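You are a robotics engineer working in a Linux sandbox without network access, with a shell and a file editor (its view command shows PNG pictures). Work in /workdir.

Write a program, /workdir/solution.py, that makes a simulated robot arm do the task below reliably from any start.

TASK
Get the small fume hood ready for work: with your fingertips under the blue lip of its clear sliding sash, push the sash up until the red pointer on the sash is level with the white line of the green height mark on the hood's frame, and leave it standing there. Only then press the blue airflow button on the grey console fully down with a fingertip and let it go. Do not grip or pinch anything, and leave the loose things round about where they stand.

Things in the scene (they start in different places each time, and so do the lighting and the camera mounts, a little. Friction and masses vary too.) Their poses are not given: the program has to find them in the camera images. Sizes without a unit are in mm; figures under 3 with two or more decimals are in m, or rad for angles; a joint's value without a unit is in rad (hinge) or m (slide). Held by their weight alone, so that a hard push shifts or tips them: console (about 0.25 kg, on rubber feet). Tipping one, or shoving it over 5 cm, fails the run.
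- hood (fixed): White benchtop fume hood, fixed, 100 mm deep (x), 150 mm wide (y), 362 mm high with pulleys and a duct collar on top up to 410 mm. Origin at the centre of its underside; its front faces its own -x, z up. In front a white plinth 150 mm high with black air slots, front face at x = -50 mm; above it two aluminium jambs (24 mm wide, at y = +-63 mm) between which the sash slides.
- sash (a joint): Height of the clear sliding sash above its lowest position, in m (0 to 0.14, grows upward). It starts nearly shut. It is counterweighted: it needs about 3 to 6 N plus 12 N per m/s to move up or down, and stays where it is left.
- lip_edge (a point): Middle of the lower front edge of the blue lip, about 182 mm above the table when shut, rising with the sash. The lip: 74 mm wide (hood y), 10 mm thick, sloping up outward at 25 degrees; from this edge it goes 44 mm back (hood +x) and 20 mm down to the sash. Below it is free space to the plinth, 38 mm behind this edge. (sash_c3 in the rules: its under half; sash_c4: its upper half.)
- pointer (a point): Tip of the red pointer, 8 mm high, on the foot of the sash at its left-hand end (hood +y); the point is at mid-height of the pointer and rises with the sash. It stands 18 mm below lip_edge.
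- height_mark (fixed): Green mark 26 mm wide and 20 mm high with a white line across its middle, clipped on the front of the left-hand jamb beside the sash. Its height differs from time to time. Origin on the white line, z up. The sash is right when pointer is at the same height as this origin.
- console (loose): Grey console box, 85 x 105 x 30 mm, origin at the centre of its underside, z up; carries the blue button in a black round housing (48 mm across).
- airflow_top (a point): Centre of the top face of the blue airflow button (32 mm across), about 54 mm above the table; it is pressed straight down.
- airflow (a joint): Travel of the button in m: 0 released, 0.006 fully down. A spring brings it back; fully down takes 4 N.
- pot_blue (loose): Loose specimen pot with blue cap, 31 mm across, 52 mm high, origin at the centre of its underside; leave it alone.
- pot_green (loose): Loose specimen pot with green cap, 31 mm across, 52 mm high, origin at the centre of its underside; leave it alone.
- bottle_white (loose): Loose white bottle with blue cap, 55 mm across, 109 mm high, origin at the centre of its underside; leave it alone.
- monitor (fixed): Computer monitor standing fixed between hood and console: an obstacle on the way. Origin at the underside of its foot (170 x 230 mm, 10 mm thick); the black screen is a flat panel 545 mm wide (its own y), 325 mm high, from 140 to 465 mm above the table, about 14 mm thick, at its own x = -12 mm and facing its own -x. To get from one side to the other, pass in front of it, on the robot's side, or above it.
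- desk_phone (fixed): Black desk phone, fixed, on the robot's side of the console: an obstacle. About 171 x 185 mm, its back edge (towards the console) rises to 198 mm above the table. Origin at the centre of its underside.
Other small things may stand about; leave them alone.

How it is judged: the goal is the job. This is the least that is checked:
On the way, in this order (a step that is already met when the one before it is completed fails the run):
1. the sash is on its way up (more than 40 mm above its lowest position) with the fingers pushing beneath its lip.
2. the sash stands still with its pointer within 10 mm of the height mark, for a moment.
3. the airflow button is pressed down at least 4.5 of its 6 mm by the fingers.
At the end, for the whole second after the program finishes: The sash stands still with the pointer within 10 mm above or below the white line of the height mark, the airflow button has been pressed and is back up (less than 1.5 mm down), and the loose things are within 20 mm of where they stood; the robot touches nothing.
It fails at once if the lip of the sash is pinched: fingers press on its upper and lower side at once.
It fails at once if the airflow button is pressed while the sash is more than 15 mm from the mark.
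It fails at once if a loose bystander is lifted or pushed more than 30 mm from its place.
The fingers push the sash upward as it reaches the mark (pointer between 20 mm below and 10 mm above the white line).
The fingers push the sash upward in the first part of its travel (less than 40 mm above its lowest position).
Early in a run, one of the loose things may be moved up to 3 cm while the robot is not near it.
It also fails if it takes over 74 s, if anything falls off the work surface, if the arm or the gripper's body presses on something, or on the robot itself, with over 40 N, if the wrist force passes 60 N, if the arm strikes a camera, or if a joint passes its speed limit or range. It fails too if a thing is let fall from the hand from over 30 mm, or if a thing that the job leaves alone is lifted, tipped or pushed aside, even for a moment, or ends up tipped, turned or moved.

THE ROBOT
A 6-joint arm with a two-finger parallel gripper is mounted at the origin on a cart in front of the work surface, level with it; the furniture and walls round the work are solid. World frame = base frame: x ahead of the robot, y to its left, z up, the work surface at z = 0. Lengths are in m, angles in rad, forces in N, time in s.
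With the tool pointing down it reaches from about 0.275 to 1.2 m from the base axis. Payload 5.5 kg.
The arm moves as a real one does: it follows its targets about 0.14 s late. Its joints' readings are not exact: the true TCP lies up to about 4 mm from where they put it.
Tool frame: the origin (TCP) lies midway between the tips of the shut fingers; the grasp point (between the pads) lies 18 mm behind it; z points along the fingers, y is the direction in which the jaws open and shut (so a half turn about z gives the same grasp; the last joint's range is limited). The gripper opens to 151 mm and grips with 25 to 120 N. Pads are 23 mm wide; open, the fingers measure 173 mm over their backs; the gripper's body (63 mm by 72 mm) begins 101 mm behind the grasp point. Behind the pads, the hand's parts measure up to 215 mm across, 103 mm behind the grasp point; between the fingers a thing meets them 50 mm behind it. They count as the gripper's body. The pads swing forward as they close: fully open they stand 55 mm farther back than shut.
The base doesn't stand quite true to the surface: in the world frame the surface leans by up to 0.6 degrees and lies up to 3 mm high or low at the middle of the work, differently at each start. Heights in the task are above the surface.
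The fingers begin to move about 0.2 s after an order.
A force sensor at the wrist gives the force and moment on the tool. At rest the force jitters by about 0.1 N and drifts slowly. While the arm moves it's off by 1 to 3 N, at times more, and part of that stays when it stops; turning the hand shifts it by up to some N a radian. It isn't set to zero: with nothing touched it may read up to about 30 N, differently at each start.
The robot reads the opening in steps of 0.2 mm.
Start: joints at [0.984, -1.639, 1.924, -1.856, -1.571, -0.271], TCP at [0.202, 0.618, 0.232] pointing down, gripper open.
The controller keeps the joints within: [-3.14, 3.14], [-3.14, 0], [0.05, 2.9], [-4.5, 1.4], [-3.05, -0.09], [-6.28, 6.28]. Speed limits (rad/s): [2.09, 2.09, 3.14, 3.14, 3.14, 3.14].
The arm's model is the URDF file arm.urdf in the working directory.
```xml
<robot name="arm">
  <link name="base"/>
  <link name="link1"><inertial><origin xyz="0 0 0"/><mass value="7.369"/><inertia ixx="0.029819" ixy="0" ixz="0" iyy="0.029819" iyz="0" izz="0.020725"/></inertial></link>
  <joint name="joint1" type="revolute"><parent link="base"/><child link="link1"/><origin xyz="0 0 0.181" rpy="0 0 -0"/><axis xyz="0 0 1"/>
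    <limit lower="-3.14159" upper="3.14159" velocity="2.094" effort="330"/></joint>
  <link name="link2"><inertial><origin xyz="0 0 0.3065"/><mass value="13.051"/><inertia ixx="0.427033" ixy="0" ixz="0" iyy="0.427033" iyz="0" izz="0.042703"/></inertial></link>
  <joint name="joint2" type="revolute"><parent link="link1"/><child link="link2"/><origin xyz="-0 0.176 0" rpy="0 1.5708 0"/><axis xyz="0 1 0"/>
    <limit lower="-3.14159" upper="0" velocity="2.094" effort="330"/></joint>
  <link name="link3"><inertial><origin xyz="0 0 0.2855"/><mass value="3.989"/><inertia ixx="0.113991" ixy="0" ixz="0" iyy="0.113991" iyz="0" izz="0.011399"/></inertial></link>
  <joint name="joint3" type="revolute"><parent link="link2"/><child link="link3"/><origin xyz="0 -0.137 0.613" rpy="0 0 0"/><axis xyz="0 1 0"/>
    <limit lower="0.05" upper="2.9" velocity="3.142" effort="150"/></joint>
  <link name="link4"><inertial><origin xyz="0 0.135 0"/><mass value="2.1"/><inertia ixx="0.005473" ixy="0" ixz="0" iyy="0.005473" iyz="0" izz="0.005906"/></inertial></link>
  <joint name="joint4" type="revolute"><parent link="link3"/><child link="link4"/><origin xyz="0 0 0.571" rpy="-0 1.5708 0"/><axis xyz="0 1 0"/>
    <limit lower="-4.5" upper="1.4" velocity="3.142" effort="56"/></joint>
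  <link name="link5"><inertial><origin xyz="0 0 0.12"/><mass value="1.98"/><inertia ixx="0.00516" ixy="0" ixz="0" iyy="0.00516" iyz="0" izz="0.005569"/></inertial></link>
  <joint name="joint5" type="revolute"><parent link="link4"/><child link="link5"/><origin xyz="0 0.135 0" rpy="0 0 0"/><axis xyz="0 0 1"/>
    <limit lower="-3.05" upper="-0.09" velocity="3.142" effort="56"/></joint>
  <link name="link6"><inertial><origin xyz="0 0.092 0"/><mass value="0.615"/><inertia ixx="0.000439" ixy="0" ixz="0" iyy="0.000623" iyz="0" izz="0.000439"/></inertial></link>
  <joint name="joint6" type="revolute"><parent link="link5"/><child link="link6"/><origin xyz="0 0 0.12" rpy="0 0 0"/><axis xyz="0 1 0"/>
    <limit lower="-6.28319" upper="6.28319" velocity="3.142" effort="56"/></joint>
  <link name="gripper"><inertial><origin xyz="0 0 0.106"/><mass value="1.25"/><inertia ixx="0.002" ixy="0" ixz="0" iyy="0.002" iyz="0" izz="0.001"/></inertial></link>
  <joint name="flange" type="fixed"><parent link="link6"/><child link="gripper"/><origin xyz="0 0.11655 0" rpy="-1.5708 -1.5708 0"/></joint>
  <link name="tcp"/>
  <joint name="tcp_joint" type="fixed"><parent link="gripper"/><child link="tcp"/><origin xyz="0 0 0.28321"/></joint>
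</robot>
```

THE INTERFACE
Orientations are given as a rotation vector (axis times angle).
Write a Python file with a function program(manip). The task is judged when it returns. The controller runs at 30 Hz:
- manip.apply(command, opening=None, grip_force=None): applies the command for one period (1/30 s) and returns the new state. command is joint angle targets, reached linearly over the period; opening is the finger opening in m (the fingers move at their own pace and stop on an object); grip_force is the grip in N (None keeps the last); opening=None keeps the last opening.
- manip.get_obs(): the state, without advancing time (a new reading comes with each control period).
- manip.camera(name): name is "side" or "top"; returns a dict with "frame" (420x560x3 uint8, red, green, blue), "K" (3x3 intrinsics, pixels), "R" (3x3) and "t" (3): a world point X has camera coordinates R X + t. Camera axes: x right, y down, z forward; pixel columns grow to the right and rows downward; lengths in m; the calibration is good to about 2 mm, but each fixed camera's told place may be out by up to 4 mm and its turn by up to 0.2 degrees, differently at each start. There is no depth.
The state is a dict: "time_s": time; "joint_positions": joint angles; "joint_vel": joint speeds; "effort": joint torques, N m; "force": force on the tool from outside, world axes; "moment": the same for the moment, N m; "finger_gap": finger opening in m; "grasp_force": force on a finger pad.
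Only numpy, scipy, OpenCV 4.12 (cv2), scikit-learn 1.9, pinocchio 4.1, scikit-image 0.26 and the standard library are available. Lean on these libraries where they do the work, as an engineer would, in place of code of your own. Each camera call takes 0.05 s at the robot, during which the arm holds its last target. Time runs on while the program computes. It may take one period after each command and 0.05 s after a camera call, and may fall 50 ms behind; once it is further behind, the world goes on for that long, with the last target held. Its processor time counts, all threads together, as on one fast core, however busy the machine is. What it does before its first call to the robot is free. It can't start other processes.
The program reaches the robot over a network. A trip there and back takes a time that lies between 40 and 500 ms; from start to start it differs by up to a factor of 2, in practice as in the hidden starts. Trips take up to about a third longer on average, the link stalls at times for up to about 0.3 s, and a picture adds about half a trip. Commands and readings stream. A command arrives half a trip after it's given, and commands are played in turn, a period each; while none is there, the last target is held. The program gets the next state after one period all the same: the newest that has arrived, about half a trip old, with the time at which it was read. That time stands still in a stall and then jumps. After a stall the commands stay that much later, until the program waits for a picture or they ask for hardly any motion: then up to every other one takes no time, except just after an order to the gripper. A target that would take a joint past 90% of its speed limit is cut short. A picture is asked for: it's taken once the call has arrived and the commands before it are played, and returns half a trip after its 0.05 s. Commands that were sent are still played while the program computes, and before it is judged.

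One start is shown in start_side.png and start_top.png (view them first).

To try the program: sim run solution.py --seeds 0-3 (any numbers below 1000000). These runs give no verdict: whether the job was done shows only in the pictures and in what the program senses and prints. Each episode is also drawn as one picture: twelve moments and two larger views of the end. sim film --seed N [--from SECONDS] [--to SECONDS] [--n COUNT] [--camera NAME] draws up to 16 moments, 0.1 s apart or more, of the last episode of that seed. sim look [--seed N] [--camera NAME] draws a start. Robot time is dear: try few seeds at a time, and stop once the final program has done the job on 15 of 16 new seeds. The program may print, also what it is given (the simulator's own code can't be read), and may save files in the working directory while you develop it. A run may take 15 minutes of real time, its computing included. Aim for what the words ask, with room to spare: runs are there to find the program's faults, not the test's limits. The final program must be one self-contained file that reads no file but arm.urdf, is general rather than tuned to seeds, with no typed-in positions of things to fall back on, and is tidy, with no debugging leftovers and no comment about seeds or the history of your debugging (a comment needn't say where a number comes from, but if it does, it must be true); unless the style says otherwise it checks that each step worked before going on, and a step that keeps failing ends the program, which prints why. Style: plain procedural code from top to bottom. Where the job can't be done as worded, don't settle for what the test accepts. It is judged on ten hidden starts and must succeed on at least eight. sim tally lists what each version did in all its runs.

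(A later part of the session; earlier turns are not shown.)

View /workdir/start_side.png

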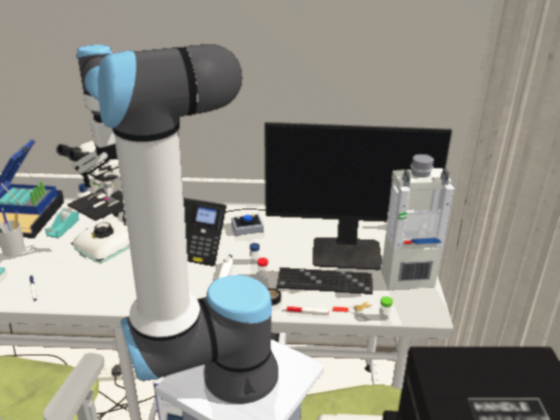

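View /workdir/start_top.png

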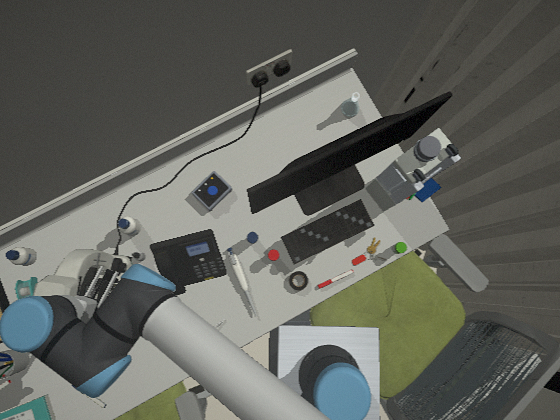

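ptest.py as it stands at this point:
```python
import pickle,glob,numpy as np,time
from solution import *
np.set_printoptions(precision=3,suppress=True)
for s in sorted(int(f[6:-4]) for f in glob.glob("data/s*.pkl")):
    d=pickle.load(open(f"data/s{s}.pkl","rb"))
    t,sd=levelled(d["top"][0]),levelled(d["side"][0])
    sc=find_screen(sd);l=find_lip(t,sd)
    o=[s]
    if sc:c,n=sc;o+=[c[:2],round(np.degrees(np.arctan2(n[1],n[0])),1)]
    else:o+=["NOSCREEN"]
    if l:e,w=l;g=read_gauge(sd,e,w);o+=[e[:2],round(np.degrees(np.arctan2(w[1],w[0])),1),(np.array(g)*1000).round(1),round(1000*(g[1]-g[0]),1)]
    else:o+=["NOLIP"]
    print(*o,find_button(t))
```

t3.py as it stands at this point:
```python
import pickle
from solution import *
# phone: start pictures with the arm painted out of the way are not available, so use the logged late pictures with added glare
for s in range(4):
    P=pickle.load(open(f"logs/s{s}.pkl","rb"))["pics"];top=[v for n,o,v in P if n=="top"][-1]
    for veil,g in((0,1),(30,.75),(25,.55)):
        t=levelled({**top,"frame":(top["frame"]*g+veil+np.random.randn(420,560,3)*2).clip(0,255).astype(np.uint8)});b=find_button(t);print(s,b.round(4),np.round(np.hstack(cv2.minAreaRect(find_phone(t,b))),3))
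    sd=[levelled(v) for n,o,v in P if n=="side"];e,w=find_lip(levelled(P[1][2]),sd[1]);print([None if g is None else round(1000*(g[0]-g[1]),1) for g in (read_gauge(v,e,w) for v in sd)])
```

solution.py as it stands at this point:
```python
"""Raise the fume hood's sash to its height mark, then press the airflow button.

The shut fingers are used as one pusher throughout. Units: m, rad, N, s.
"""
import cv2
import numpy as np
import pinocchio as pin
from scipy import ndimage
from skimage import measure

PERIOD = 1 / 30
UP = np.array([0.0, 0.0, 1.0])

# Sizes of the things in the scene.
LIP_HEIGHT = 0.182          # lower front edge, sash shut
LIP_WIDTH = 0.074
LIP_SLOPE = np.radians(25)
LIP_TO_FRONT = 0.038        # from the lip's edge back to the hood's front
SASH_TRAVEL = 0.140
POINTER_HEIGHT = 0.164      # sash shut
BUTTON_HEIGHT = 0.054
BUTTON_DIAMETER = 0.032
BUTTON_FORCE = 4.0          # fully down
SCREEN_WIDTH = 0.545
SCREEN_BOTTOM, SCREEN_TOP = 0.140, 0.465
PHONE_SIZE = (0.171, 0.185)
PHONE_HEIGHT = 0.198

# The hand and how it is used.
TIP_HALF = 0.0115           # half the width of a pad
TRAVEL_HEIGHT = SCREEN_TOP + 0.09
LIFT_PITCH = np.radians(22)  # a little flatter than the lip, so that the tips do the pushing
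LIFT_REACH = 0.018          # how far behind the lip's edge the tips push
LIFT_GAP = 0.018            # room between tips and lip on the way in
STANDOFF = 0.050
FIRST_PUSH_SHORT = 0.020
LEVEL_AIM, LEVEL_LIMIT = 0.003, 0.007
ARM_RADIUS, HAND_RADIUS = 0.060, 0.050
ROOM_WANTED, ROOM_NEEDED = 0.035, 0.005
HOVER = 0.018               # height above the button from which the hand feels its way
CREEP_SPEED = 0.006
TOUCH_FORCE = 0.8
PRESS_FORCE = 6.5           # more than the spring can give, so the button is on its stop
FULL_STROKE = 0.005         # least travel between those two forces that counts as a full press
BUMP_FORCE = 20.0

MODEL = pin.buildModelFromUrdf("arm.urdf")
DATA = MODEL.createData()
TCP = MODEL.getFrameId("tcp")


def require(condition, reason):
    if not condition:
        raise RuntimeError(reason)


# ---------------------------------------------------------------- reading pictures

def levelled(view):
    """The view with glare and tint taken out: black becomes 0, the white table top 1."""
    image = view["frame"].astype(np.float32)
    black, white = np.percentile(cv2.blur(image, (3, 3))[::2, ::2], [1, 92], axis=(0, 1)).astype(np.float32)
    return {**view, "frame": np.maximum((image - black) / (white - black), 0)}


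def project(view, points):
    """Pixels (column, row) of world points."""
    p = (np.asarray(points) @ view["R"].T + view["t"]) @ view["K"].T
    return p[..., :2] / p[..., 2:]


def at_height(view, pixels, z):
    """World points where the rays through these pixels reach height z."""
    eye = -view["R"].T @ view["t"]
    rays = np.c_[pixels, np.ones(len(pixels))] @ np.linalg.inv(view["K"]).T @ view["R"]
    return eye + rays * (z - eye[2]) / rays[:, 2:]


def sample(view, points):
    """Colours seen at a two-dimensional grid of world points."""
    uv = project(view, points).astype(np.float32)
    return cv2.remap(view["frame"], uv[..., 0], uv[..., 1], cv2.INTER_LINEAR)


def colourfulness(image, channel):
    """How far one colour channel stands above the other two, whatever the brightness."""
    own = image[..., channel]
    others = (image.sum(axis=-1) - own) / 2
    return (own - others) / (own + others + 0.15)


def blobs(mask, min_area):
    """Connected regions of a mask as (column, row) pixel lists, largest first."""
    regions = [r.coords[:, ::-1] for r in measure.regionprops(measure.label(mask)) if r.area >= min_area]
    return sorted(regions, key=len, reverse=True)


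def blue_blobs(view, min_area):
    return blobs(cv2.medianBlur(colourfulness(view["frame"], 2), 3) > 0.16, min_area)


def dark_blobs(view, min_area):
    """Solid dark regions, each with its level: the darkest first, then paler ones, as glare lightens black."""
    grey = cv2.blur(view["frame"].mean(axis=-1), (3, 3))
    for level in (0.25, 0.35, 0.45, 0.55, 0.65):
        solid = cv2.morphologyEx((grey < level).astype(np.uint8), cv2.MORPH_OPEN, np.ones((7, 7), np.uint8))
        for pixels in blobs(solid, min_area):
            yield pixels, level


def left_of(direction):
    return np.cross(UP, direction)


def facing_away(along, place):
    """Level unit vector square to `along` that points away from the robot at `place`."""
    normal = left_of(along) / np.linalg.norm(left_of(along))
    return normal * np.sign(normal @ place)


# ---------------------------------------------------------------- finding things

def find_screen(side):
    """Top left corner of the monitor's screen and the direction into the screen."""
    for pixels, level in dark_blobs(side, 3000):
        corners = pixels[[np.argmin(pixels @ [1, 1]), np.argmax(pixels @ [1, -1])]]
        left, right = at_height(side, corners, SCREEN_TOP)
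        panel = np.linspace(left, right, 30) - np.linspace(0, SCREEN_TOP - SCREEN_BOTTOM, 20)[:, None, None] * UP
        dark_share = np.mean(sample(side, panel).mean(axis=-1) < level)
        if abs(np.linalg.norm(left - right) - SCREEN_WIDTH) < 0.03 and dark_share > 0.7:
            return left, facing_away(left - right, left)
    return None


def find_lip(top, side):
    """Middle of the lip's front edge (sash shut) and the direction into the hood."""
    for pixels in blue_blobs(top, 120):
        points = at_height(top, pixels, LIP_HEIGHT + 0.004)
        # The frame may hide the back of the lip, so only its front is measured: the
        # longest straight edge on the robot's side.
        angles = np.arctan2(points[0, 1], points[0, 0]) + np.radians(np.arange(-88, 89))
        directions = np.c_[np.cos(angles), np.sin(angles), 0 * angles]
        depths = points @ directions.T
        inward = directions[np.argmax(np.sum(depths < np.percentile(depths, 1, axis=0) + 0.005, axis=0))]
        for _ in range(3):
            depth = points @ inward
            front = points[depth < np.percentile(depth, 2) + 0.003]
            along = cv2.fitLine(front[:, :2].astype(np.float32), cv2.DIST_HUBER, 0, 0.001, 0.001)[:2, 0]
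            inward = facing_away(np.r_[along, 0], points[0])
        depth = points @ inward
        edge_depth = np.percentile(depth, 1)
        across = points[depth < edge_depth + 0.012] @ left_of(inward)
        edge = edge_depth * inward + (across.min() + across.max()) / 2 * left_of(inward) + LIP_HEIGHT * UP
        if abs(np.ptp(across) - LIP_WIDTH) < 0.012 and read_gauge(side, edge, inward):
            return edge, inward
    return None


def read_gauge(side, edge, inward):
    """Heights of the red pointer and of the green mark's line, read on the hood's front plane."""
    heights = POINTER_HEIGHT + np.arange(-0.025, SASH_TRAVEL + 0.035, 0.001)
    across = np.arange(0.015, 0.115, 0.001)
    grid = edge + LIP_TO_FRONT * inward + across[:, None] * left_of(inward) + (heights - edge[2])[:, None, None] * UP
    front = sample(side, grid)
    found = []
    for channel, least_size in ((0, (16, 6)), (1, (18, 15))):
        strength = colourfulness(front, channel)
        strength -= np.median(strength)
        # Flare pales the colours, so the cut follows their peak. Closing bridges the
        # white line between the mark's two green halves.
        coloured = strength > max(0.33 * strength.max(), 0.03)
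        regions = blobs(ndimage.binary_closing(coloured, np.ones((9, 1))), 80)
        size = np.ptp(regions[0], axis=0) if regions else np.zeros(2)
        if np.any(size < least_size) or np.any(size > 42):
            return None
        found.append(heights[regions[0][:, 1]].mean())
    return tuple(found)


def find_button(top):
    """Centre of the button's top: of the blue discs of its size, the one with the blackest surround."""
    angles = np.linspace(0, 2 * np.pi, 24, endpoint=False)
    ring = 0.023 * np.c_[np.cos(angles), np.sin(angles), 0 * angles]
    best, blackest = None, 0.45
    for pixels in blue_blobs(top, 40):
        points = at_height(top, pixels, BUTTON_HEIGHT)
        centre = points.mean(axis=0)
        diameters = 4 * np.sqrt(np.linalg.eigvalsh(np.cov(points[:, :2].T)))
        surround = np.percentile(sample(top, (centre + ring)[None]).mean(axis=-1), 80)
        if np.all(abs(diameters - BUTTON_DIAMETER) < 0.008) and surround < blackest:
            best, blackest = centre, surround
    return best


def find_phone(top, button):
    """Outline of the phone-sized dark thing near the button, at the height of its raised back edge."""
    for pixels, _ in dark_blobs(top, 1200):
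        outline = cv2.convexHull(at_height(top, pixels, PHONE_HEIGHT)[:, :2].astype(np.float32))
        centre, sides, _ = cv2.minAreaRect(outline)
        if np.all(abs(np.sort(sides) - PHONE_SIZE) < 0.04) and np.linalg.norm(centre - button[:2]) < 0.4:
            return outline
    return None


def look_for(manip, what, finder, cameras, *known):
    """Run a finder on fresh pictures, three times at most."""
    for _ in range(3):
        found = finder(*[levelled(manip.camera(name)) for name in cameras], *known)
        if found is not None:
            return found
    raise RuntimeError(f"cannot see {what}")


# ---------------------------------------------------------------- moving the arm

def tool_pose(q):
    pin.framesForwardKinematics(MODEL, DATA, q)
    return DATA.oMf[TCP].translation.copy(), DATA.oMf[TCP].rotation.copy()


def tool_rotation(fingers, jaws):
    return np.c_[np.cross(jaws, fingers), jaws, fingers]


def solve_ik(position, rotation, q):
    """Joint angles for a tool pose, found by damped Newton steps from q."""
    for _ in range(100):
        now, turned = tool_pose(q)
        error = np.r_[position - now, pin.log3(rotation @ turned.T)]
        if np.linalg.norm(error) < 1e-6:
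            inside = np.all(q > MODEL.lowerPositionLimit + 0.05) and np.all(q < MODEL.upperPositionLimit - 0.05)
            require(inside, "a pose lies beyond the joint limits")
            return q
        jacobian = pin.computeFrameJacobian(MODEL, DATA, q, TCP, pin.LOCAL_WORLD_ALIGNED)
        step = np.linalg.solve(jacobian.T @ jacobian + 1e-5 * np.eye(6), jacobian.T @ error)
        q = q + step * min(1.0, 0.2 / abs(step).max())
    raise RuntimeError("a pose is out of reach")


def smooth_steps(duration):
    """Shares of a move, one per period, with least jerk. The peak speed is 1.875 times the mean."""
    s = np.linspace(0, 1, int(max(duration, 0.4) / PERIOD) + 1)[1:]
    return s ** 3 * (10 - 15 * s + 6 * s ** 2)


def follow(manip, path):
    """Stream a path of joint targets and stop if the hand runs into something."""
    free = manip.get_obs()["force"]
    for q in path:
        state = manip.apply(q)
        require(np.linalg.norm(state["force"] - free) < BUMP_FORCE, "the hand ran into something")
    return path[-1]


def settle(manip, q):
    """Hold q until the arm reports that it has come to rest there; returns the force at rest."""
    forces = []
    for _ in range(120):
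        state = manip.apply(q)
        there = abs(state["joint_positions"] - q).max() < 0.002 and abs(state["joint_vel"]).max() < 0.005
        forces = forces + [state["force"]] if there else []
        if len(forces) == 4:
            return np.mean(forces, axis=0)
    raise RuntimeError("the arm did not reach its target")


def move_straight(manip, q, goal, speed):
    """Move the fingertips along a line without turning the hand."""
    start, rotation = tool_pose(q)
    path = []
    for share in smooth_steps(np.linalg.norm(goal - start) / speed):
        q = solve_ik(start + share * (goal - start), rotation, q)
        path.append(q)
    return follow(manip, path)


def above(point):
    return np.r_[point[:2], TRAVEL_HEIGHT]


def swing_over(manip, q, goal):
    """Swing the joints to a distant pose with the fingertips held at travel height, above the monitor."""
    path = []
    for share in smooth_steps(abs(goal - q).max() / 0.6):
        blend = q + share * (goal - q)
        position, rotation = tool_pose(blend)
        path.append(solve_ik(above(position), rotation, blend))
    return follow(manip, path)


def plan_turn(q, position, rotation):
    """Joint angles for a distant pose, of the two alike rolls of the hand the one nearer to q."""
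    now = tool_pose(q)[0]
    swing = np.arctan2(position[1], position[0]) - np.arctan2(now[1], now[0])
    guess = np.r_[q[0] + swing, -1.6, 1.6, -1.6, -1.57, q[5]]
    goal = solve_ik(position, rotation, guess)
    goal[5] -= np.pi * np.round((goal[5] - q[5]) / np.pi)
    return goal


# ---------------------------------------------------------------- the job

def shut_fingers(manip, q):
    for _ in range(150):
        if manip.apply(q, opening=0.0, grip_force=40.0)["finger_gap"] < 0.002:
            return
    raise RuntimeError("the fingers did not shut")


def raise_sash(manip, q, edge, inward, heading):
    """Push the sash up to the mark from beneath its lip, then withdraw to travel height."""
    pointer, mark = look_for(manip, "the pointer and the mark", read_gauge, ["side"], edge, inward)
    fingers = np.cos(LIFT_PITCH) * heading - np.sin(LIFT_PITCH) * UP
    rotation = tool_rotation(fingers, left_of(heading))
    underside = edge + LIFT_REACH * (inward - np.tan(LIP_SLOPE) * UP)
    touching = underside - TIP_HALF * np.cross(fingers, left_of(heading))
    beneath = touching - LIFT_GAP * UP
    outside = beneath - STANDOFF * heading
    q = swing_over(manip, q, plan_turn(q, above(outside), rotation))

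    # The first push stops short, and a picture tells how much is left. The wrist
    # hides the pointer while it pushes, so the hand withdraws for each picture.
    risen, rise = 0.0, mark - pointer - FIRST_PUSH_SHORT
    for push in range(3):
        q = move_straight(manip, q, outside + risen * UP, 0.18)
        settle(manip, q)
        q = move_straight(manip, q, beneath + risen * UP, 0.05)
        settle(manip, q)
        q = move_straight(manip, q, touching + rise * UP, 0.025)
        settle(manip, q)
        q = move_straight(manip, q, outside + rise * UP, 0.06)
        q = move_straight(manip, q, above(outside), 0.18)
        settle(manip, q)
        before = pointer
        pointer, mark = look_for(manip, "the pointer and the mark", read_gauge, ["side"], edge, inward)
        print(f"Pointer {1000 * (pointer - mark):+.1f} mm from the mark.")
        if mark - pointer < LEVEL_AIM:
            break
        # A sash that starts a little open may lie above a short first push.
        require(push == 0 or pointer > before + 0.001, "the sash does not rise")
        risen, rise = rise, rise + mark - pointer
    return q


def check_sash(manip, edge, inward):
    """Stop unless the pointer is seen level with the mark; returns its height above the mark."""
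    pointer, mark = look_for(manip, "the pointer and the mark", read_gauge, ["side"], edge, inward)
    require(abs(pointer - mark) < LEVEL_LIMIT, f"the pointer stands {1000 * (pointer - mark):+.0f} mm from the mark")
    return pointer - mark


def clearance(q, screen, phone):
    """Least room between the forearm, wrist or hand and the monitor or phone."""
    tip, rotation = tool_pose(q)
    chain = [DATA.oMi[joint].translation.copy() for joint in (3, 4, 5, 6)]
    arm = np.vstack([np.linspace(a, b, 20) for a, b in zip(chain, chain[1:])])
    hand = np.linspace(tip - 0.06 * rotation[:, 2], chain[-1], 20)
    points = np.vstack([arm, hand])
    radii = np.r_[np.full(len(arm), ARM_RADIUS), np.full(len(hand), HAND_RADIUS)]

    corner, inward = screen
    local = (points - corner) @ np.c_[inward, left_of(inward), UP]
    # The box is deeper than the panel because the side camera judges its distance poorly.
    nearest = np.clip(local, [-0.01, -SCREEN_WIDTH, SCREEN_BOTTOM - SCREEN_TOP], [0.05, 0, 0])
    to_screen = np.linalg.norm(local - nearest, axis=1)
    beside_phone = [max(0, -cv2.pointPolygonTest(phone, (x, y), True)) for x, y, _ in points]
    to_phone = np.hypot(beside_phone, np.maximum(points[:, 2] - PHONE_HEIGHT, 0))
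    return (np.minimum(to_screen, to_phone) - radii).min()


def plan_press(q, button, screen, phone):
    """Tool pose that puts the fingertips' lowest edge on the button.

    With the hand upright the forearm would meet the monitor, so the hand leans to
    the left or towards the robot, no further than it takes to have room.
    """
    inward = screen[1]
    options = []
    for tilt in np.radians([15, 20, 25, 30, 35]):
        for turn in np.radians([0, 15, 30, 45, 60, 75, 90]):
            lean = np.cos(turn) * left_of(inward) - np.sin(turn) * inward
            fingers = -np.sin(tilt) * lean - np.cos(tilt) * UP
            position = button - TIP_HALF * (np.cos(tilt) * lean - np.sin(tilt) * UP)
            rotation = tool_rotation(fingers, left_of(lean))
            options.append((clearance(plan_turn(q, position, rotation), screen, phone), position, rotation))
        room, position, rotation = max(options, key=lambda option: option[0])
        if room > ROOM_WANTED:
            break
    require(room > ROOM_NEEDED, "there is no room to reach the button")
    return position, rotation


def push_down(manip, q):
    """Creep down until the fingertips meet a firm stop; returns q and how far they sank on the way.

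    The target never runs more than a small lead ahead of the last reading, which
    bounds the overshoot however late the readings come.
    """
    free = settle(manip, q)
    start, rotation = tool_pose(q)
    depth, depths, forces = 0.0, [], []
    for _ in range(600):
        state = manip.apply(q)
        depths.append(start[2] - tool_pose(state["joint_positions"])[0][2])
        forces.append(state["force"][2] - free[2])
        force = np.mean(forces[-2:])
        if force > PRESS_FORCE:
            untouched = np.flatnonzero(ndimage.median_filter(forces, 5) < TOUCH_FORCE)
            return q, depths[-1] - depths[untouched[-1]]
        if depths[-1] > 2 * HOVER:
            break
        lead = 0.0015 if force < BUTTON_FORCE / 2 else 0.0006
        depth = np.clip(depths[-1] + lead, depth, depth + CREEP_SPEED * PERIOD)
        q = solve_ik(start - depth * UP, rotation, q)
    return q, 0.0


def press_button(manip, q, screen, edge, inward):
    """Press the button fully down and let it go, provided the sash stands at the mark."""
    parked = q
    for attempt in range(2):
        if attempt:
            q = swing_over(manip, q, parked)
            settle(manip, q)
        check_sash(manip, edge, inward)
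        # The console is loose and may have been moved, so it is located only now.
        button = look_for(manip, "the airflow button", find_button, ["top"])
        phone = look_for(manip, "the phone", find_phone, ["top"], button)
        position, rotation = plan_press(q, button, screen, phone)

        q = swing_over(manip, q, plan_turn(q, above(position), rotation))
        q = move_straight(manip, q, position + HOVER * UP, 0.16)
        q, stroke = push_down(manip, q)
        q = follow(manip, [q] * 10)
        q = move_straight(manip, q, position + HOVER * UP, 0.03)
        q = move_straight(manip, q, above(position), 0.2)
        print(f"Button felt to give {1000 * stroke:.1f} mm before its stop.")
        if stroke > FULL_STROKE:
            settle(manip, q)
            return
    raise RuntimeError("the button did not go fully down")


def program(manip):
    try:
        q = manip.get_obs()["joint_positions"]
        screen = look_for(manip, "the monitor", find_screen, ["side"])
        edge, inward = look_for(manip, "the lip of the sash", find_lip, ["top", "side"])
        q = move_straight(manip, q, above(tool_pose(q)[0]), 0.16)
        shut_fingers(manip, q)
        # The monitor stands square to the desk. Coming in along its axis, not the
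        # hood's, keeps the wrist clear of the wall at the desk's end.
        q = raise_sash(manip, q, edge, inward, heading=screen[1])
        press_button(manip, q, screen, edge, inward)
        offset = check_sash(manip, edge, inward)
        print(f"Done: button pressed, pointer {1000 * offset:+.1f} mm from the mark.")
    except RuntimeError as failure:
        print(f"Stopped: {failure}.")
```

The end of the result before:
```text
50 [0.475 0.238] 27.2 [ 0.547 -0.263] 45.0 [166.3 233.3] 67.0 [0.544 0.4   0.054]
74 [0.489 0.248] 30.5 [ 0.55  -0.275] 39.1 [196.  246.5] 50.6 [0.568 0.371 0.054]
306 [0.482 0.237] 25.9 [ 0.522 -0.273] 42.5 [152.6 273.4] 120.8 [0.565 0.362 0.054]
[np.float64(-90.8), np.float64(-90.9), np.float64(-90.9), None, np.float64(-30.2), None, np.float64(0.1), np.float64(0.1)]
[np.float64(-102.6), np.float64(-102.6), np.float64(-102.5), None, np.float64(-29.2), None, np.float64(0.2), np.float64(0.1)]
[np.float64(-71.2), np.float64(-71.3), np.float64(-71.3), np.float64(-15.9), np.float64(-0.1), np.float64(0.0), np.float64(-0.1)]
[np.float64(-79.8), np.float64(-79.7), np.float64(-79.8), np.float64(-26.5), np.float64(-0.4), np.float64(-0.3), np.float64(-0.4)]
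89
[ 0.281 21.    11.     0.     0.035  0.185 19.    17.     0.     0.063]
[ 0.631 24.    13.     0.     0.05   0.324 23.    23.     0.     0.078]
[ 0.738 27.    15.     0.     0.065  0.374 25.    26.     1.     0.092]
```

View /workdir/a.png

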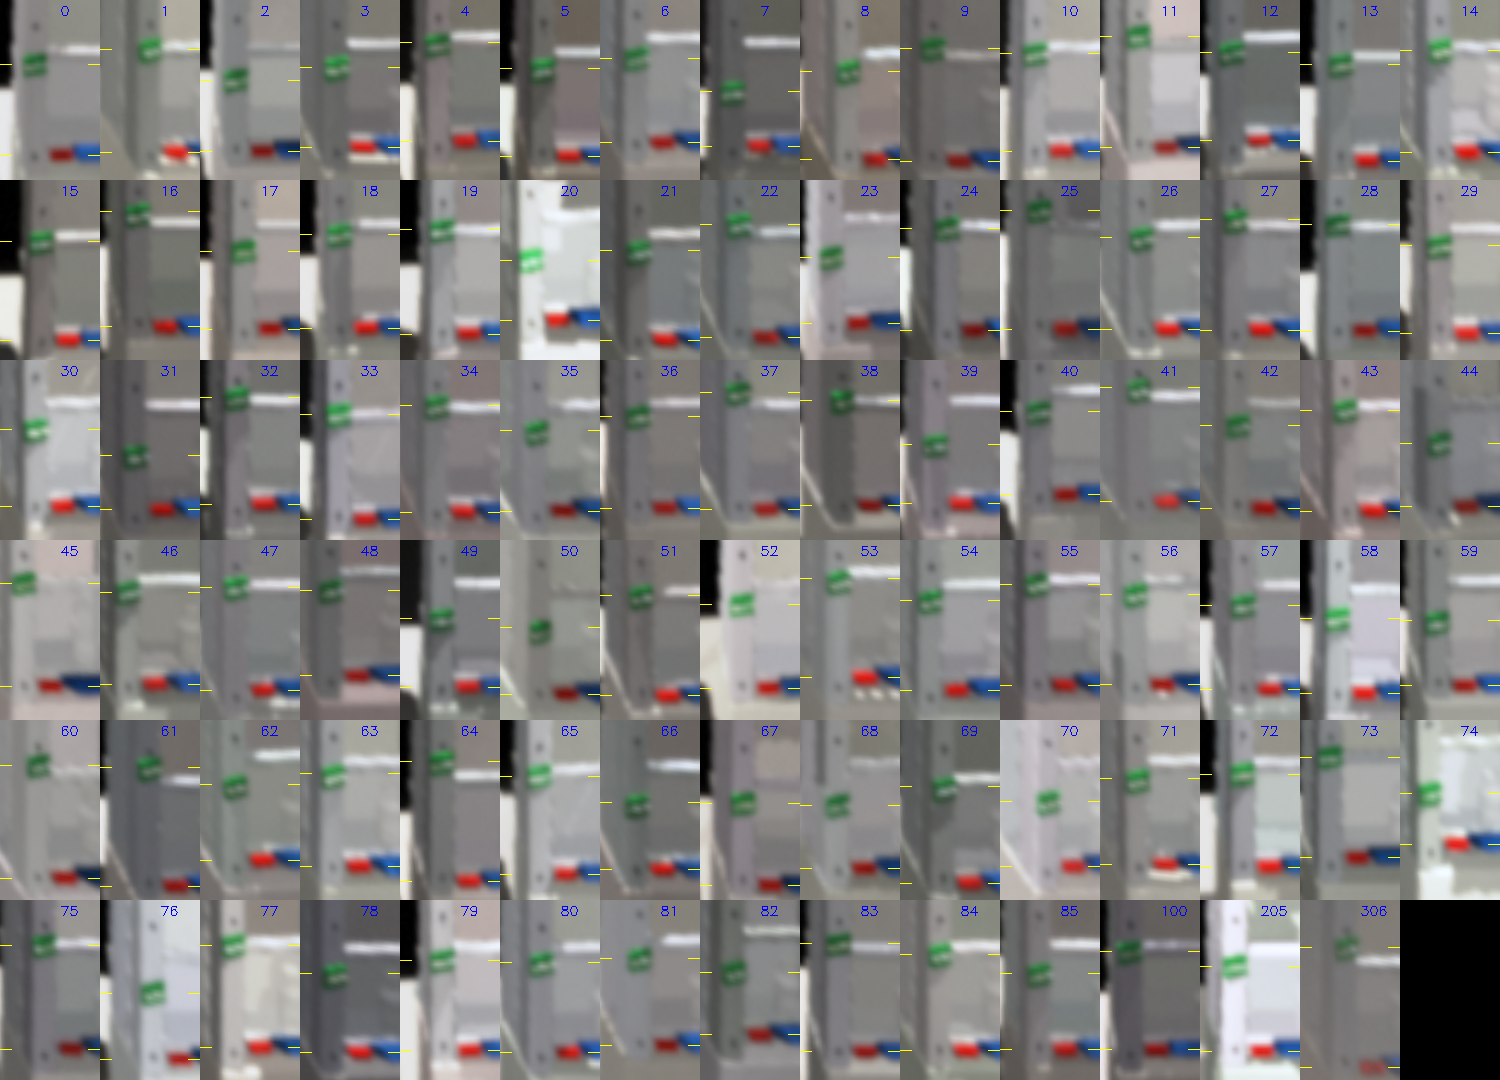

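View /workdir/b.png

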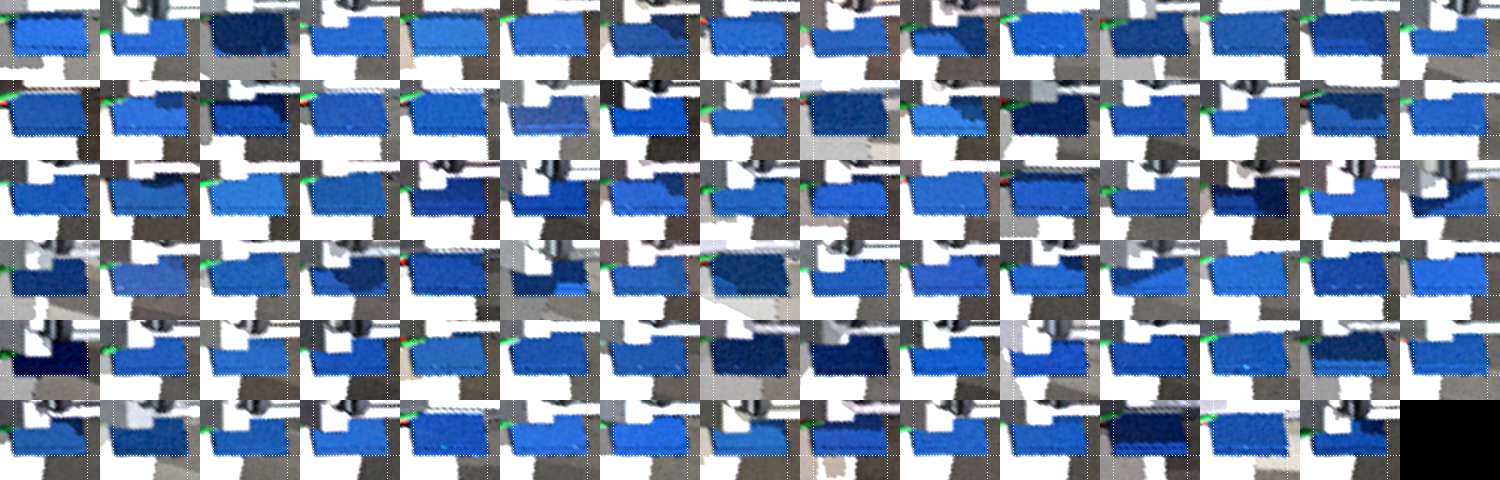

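```bash
cd /workdir; cat > ed.py <<'E'
s=open("solution.py").read()
s=s.replace("np.arange(-0.025, SASH_TRAVEL + 0.035, 0.001)","np.arange(-0.04, SASH_TRAVEL + 0.04, 0.001)").replace("np.arange(0.015, 0.115, 0.001)","np.arange(0.005, 0.125, 0.001)")
s=s.replace("((0, (16, 6)), (1, (18, 15)))","((0, (14, 6)), (1, (15, 12)))")
s=s.replace('''    ring = 0.023 * np.c_[np.cos(angles), np.sin(angles), 0 * angles]
    best, blackest = None, 0.45
''','''    circle = np.c_[np.cos(angles), np.sin(angles), 0 * angles]
    rings = np.array([0.023 * circle, 0.085 * circle])
    best, blackest = None, 0.6
''').replace('''        surround = np.percentile(sample(top, (centre + ring)[None]).mean(axis=-1), 80)
        if np.all(abs(diameters - BUTTON_DIAMETER) < 0.008) and surround < blackest:
            best, blackest = centre, surround
''','''        housing, table = np.percentile(sample(top, centre + rings).mean(axis=-1), 80, axis=1)
        if np.all(abs(diameters - BUTTON_DIAMETER) < 0.008) and housing < blackest * table:
            best, blackest = centre, housing / table
''')
s=s.replace('''def blue_blobs(view, min_area):
    return blobs(cv2.medianBlur(colourfulness(view["frame"], 2), 3) > 0.16, min_area)
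''','''def blue_blobs(view, min_area):
    """Blue regions: the strongly blue first, then paler ones, as flare washes colour out."""
    blueness = cv2.medianBlur(colourfulness(view["frame"], 2), 3)
    for level in (0.16, 0.08):
        yield from blobs(blueness > level, min_area)
''')
open("solution.py","w").write(s)
E
python ed.py; python ptest.py > new2.txt; grep -c -e NO -e None new2.txt; diff <(awk '{print $1,$(NF-2),$(NF-1)}' new.txt) <(awk '{print $1,$(NF-2),$(NF-1)}' new2.txt) | grep -c '>'
cat > fl.py <<'E'
import pickle,glob,collections
from solution import *
rng=np.random.default_rng(0);Y,X=np.mgrid[:420,:560]
def flare(v,u,k=.4):
    a=(k*np.exp(-((X-u[0]-rng.normal()*15)**2+(Y-u[1]-rng.normal()*15)**2)/2/55**2))[...,None]
    return levelled({**v,"frame":(v["frame"]*(1-a)+a*np.percentile(v["frame"],92)*np.array([1,.92,.82])).astype(np.uint8)})
C=collections.defaultdict(list)
for s in sorted(int(f[6:-4]) for f in glob.glob("data/s*.pkl")):
    d=pickle.load(open(f"data/s{s}.pkl","rb"));T,S=d["top"][0],d["side"][0];t,sd=levelled(T),levelled(S)
    e,w=find_lip(t,sd);g=read_gauge(sd,e,w);b=find_button(t);sc=find_screen(sd)
    l=find_lip(flare(T,project(T,e)),sd);C["lip"].append(np.nan if l is None else np.linalg.norm(l[0]-e))
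    h=read_gauge(flare(S,project(S,e)),e,w);C["gauge"].append(np.nan if h is None else abs(h[1]-h[0]-g[1]+g[0]))
    c=find_button(flare(T,project(T,b)));C["button"].append(np.nan if c is None else np.linalg.norm(c-b))
    c=find_screen(flare(S,project(S,e+[0,0,.1])));C["screen"].append(np.nan if c is None else np.linalg.norm(c[1]-sc[1]))
for s in range(4):
    P=pickle.load(open(f"logs/s{s}.pkl","rb"))["pics"];T=[v for n,o,v in P if n=="top"][-1];t=levelled(T);b=find_button(t);p=find_phone(t,b)
    for i in range(10):
        c=find_phone(flare(T,project(T,(b+[.34,.42,.1])/2)),b);C["phone"].append(np.nan if c is None else max(-cv2.pointPolygonTest(c,tuple(map(float,x[0])),True) for x in p))
for k,v in C.items():print(k,"missed",int(np.isnan(v).sum()),"of",len(v),"median/max err",np.nanmedian(v).round(4),np.nanmax(v).round(4))
E
python fl.py
```

```text
0
13
lip missed 2 of 89 median/max err 0.0013 0.6078
gauge missed 0 of 89 median/max err 0.0002 0.0017
button missed 0 of 89 median/max err 0.0004 0.8026
screen missed 0 of 89 median/max err 0.0132 0.0305
phone missed 0 of 40 median/max err 0.0006 0.0548
```

```bash
cd /workdir; diff <(awk '{print $1,$(NF-2),$(NF-1)}' new.txt) <(awk '{print $1,$(NF-2),$(NF-1)}' new2.txt) | head -30; cat >> fl.py <<'E'
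E
sed -i 's/^    h=read_gauge/    if l is None or np.linalg.norm(l[0]-e)>.006: print(s,"lip",l and (l[0].round(3),project(T,l[0]).round()),e.round(3))\n    h=read_gauge/; s/^    c=find_screen/    if c is not None and np.linalg.norm(c-b)>.003: print(s,"btn",c.round(3),project(T,c).round())\n    c=find_screen/' fl.py; python fl.py
```

```text
2c2
< 1 [0.538 0.395
---
> 1 [0.537 0.395
6c6
< 5 [0.579 0.384
---
> 5 [0.579 0.383
12c12
< 11 [0.559 0.359
---
> 11 [0.558 0.359
27c27
< 26 [0.545 0.378
---
> 26 [0.545 0.377
35,36c35,36
< 34 [0.577 0.393
< 35 [0.577 0.393
---
> 34 [0.576 0.392
> 35 [0.577 0.394
49,51c49,51
< 48 [0.549 0.351
< 49 [0.577 0.378
< 50 [0.544 0.4
---
> 48 [0.548 0.351
> 49 [0.577 0.377
> 50 [0.543 0.399
28 btn [0.042 0.974 0.054] [  4. 365.]
42 lip None [ 0.518 -0.28   0.182]
50 lip None [ 0.547 -0.263  0.182]
100 lip (array([0.049, 0.109, 0.182]), array([297., 363.])) [ 0.536 -0.255  0.182]
lip missed 2 of 89 median/max err 0.0013 0.6078
gauge missed 0 of 89 median/max err 0.0002 0.0017
button missed 0 of 89 median/max err 0.0004 0.8026
screen missed 0 of 89 median/max err 0.0132 0.0305
phone missed 0 of 40 median/max err 0.0006 0.0548
```

```bash
cd /workdir; cat > ed.py <<'E'
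s=open("solution.py").read()
s=s.replace('''        found.append(heights[regions[0][:, 1]].mean())
    return tuple(found)
''','''        found.append((across[regions[0][:, 0]].mean(), heights[regions[0][:, 1]].mean()))
    (pointer_across, pointer), (mark_across, mark) = found
    # The mark sits on the jamb, just left of the pointer's track.
    return (pointer, mark) if 0.015 < mark_across - pointer_across < 0.045 else None
''')
s=s.replace('''        if abs(np.ptp(across) - LIP_WIDTH) < 0.012 and read_gauge(side, edge, inward):''','''        fits = abs(np.ptp(across) - LIP_WIDTH) < 0.012 and 0.02 < np.ptp(depth) < 0.06
        if fits and read_gauge(side, edge, inward):''')
s=s.replace('''        housing, table = np.percentile(sample(top, centre + rings).mean(axis=-1), 80, axis=1)
        if np.all(abs(diameters - BUTTON_DIAMETER) < 0.008) and housing < blackest * table:
''','''        near, far = sample(top, centre + rings).mean(axis=-1)
        housing, table = np.percentile(near, 80), np.median(far)
        if np.all(abs(diameters - BUTTON_DIAMETER) < 0.008) and table > 0.3 and housing < blackest * table:
''')
s=s.replace("of the blue discs of its size, the one with the blackest surround.","of the blue discs of its size on the table, the one with the blackest surround.").replace('''"""Centre of the button's top: of the blue discs of its size on the table, the one with the blackest surround."""''','''"""Centre of the button's top: the blue disc of its size whose surround is blackest against the table."""''')
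open("solution.py","w").write(s)
E
python ed.py; python ptest.py | grep -c -e NO -e None; python fl.py; sed -i 's/default_rng(0)/default_rng(1)/' fl.py; python fl.py; python t3.py; awk 'length>120' solution.py
```

```text
0
42 lip None [ 0.518 -0.28   0.182]
50 lip None [ 0.547 -0.263  0.182]
lip missed 2 of 89 median/max err 0.0013 0.0022
gauge missed 0 of 89 median/max err 0.0002 0.0017
button missed 0 of 89 median/max err 0.0004 0.0012
screen missed 0 of 89 median/max err 0.0132 0.0305
phone missed 0 of 40 median/max err 0.0006 0.0548
50 lip None [ 0.547 -0.263  0.182]
lip missed 1 of 89 median/max err 0.0012 0.0028
gauge missed 0 of 89 median/max err 0.0002 0.0039
button missed 0 of 89 median/max err 0.0004 0.0012
screen missed 0 of 89 median/max err 0.0135 0.0313
phone missed 0 of 40 median/max err 0.0005 0.0563
0 [0.585 0.374 0.054] [ 0.336  0.422  0.15   0.177 16.455]
0 [0.5853 0.3756 0.054 ] [ 0.336  0.422  0.15   0.177 16.455]
0 [0.5854 0.3747 0.054 ] [ 0.339  0.421  0.152  0.174 19.518]
[np.float64(-90.8), np.float64(-90.9), np.float64(-90.9), None, np.float64(-30.2), None, np.float64(0.1), np.float64(0.1)]
1 [0.561 0.385 0.054] [ 0.331  0.426  0.149  0.176 16.022]
1 [0.56   0.3848 0.054 ] [ 0.331  0.426  0.149  0.176 16.022]
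1 [0.5607 0.3843 0.054 ] [ 0.331  0.426  0.149  0.176 16.022]
[np.float64(-102.6), np.float64(-102.6), np.float64(-102.5), None, np.float64(-29.2), None, np.float64(0.1), np.float64(0.1)]
2 [0.5844 0.3908 0.054 ] [ 0.341  0.42   0.155  0.173 21.776]
2 [0.5845 0.3903 0.054 ] [ 0.341  0.42   0.155  0.173 21.776]
2 [0.5846 0.3906 0.054 ] [ 0.341  0.42   0.155  0.173 21.776]
[np.float64(-71.2), np.float64(-71.3), np.float64(-71.3), np.float64(-16.0), np.float64(-0.1), np.float64(0.0), np.float64(-0.1)]
3 [0.5639 0.3577 0.054 ] [ 0.33   0.417  0.15   0.176 16.089]
3 [0.5638 0.3584 0.054 ] [ 0.33   0.417  0.15   0.176 16.089]
3 [0.564  0.3583 0.054 ] [ 0.33   0.417  0.15   0.176 16.089]
[np.float64(-79.8), np.float64(-79.8), np.float64(-79.8), np.float64(-26.5), np.float64(-0.4), np.float64(-0.3), np.float64(-0.4)]
```

```bash
cd /workdir; f(){ sim run solution.py --seeds $1 | tee -a final.txt | grep -v -e printed -e drawn | sed 's/peaks.*limit)://' | tr -s ' \n' ' ' | sed 's/seed /\nseed /g'; echo; }; f 306; f 400-407
```

```text

seed 306: ran (47.32 s) {'wrist_N': 9.96, 'joint_speed': 0.54} Pointer -13.5 mm from the mark. Pointer +0.5 mm from the mark. Button felt to give 6.5 mm before its stop. Done: button pressed, pointer +0.6 mm from the mark. 1 run 

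seed 400: ran (46.08 s) {'wrist_N': 9.67, 'joint_speed': 0.54} Pointer -33.6 mm from the mark. Pointer +0.3 mm from the mark. Button felt to give 6.5 mm before its stop. Done: button pressed, pointer +0.3 mm from the mark. 
seed 401: ran (46.35 s) {'wrist_N': 9.6, 'joint_speed': 0.54} Pointer -21.7 mm from the mark. Pointer +0.4 mm from the mark. Button felt to give 6.3 mm before its stop. Done: button pressed, pointer +0.4 mm from the mark. 
seed 402: ran (47.39 s) {'wrist_N': 8.36, 'joint_speed': 0.54} Pointer -30.9 mm from the mark. Pointer +0.4 mm from the mark. Button felt to give 6.4 mm before its stop. Done: button pressed, pointer +0.4 mm from the mark. 
seed 403: ran (47.93 s) {'wrist_N': 10.34, 'joint_speed': 0.54} Pointer -19.4 mm from the mark. Pointer -0.0 mm from the mark. Button felt to give 6.4 mm before its stop. Done: button pressed, pointer +0.0 mm from the mark. 
seed 404: ran (47.26 s) {'wrist_N': 10.82, 'joint_speed': 0.54} Pointer -18.5 mm from the mark. Pointer +0.9 mm from the mark. Button felt to give 6.5 mm before its stop. Done: button pressed, pointer +0.9 mm from the mark. 
seed 405: ran (47.35 s) {'wrist_N': 9.16, 'joint_speed': 0.54} Pointer -21.3 mm from the mark. Pointer +0.4 mm from the mark. Button felt to give 6.4 mm before its stop. Done: button pressed, pointer +0.7 mm from the mark. 
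seed 406: ran (46.61 s) {'wrist_N': 10.93, 'joint_speed': 0.54} Pointer -22.3 mm from the mark. Pointer +0.0 mm from the mark. Button felt to give 6.6 mm before its stop. Done: button pressed, pointer -0.0 mm from the mark. 
seed 407: ran (48.48 s) {'wrist_N': 9.35, 'joint_speed': 0.54} Pointer -27.6 mm from the mark. Pointer -0.1 mm from the mark. Button felt to give 6.5 mm before its stop. Done: button pressed, pointer -0.1 mm from the mark. 8 run
```

```bash
cd /workdir; f(){ sim run solution.py --seeds $1 | tee -a final.txt | grep -v -e printed -e drawn | sed 's/peaks.*limit)://' | tr -s ' \n' ' ' | sed 's/seed /\nseed /g'; echo; }; f 408-415; sim tally; python - <<'E'
import re,cv2,numpy as np
P=re.findall(r"picture: (\S+)",open("final.txt").read())[1:];print(len(P))
T=[]
for p in P:
    im=cv2.imread(p);c=im[675:][130:360,820:1110];c=cv2.resize(c,None,fx=1.35,fy=1.35,interpolation=cv2.INTER_CUBIC);cv2.putText(c,p[-7:-4],(5,20),0,.6,(0,255,255),2);T.append(c)
cv2.imwrite("a.png",np.vstack([np.hstack(T[i:i+4]) for i in range(0,16,4)]))
E
```

View /workdir/a.png

```text

seed 408: ran (46.76 s) {'wrist_N': 7.94, 'joint_speed': 0.54} Pointer -24.0 mm from the mark. Pointer +0.3 mm from the mark. Button felt to give 6.7 mm before its stop. Done: button pressed, pointer +0.5 mm from the mark. 
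seed 409: ran (47.74 s) {'wrist_N': 9.87, 'joint_speed': 0.54} Pointer -32.9 mm from the mark. Pointer +0.2 mm from the mark. Button felt to give 6.6 mm before its stop. Done: button pressed, pointer +0.1 mm from the mark. 
seed 410: ran (47.0 s) {'wrist_N': 8.65, 'joint_speed': 0.54} Pointer -23.9 mm from the mark. Pointer +0.4 mm from the mark. Button felt to give 6.5 mm before its stop. Done: button pressed, pointer +0.4 mm from the mark. 
seed 411: ran (48.96 s) {'wrist_N': 9.08, 'joint_speed': 0.54} Pointer -29.1 mm from the mark. Pointer +0.2 mm from the mark. Button felt to give 6.4 mm before its stop. Done: button pressed, pointer +0.2 mm from the mark. 
seed 412: ran (46.94 s) {'wrist_N': 9.51, 'joint_speed': 0.54} Pointer -23.2 mm from the mark. Pointer -0.0 mm from the mark. Button felt to give 6.5 mm before its stop. Done: button pressed, pointer -0.1 mm from the mark. 
seed 413: ran (46.13 s) {'wrist_N': 8.98, 'joint_speed': 0.54} Pointer -23.0 mm from the mark. Pointer +1.0 mm from the mark. Button felt to give 6.5 mm before its stop. Done: button pressed, pointer +0.9 mm from the mark. 
seed 414: ran (48.88 s) {'wrist_N': 9.47, 'joint_speed': 0.54} Pointer -29.0 mm from the mark. Pointer +0.8 mm from the mark. Button felt to give 6.5 mm before its stop. Done: button pressed, pointer +0.6 mm from the mark. 
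seed 415: ran (48.14 s) {'wrist_N': 9.3, 'joint_speed': 0.54} Pointer -30.8 mm from the mark. Pointer -0.1 mm from the mark. Button felt to give 6.5 mm before its stop. Done: button pressed, pointer -0.1 mm from the mark. 8 run 
version 1, grab.py: 6 runs, on seeds 0-5; peak wrist force 0 N, highest fall 0 mm, largest shift of a thing to be left alone 0 mm
version 2, dev.py: 2 runs, on seeds 0-1; peak wrist force 6 N, highest fall 0 mm, largest shift of a thing to be left alone 0 mm
version 3, dev.py: 2 runs, on seeds 2-3; peak wrist force 10 N, highest fall 0 mm, largest shift of a thing to be left alone 0 mm
version 4, solution.py: 4 runs, on seeds 100-103; peak wrist force 11 N, highest fall 0 mm, largest shift of a thing to be left alone 0 mm
version 5, grab.py: 83 runs, on seeds 6-85,100,205,306; peak wrist force 0 N, highest fall 0 mm, largest shift of a thing to be left alone 0 mm
version 6, solution.py: 8 runs, on seeds 200-207; peak wrist force 11 N, highest fall 0 mm, largest shift of a thing to be left alone 0 mm
version 7, solution.py: 2 runs, on seeds 100,205; peak wrist force 9 N, highest fall 0 mm, largest shift of a thing to be left alone 0 mm
version 8, solution.py: 8 runs, on seeds 300-307; peak wrist force 10 N, highest fall 0 mm, largest shift of a thing to be left alone 0 mm
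version 9, solution.py as it stands: 17 runs, on seeds 306,400-415; peak wrist force 11 N, highest fall 0 mm, largest shift of a thing to be left alone 0 mm
16
```

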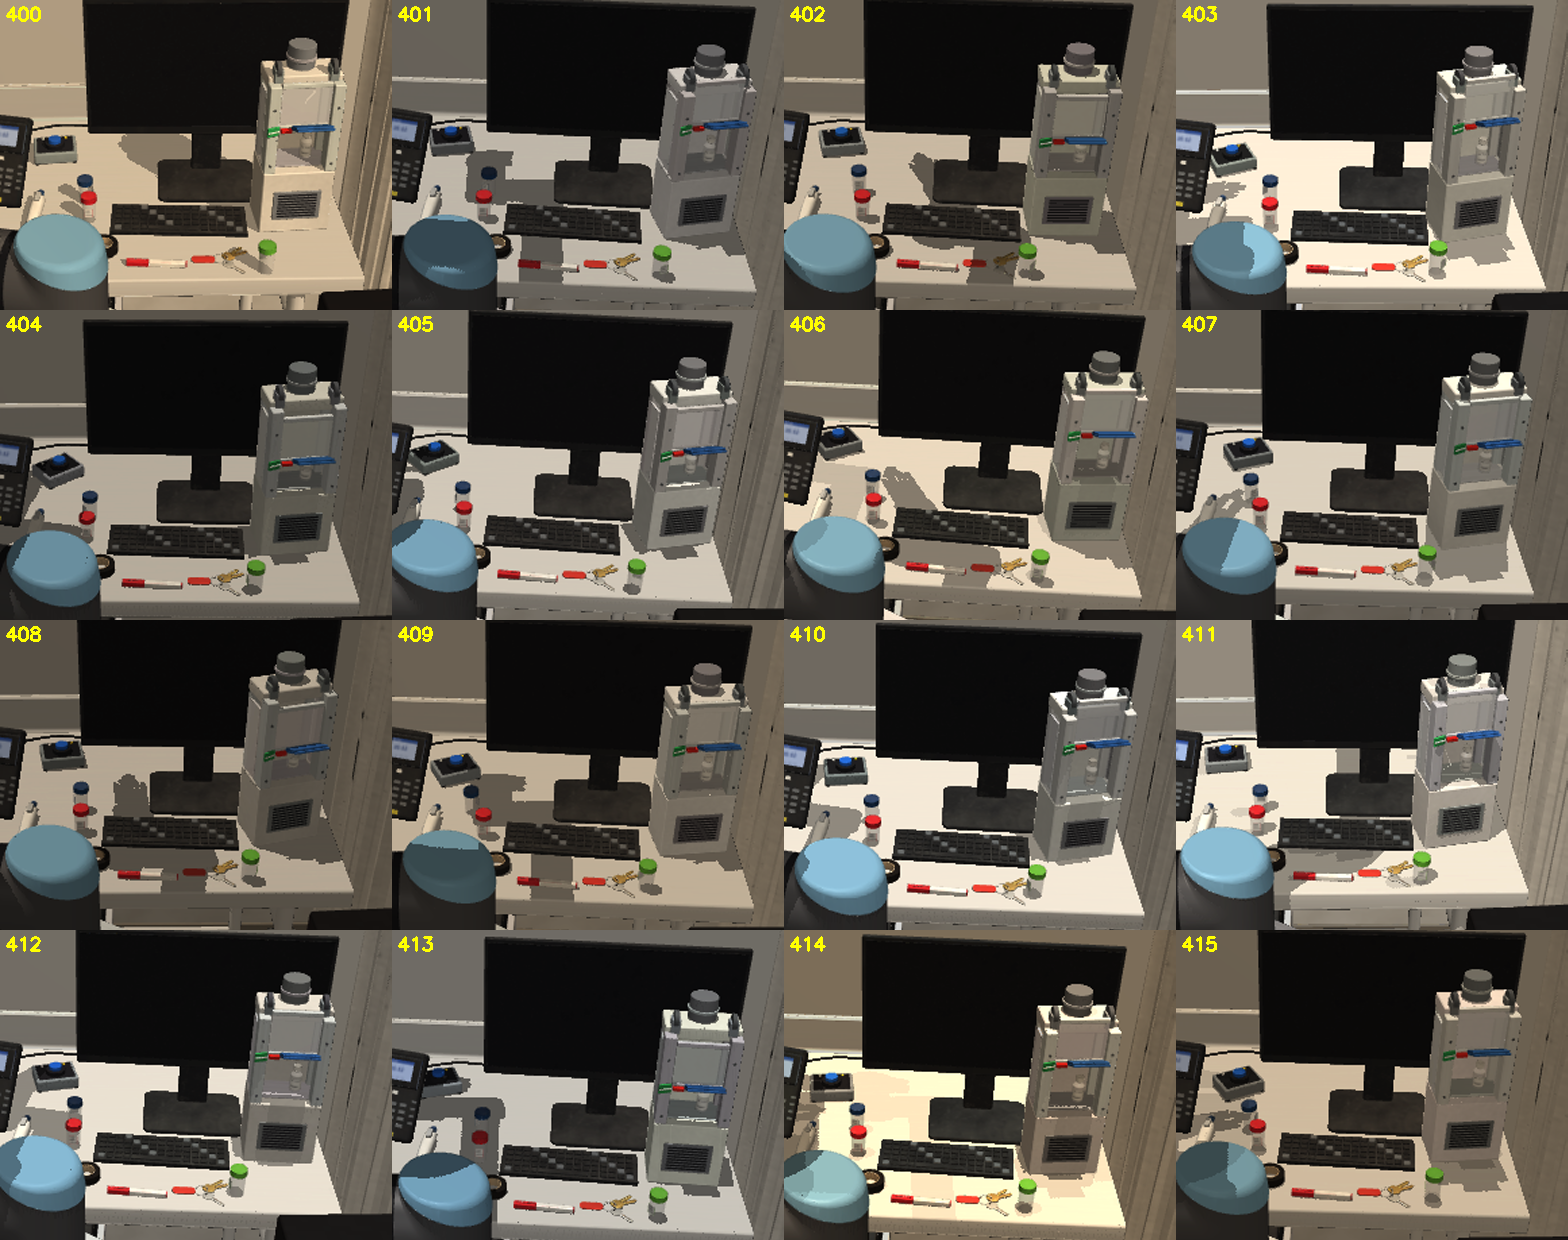

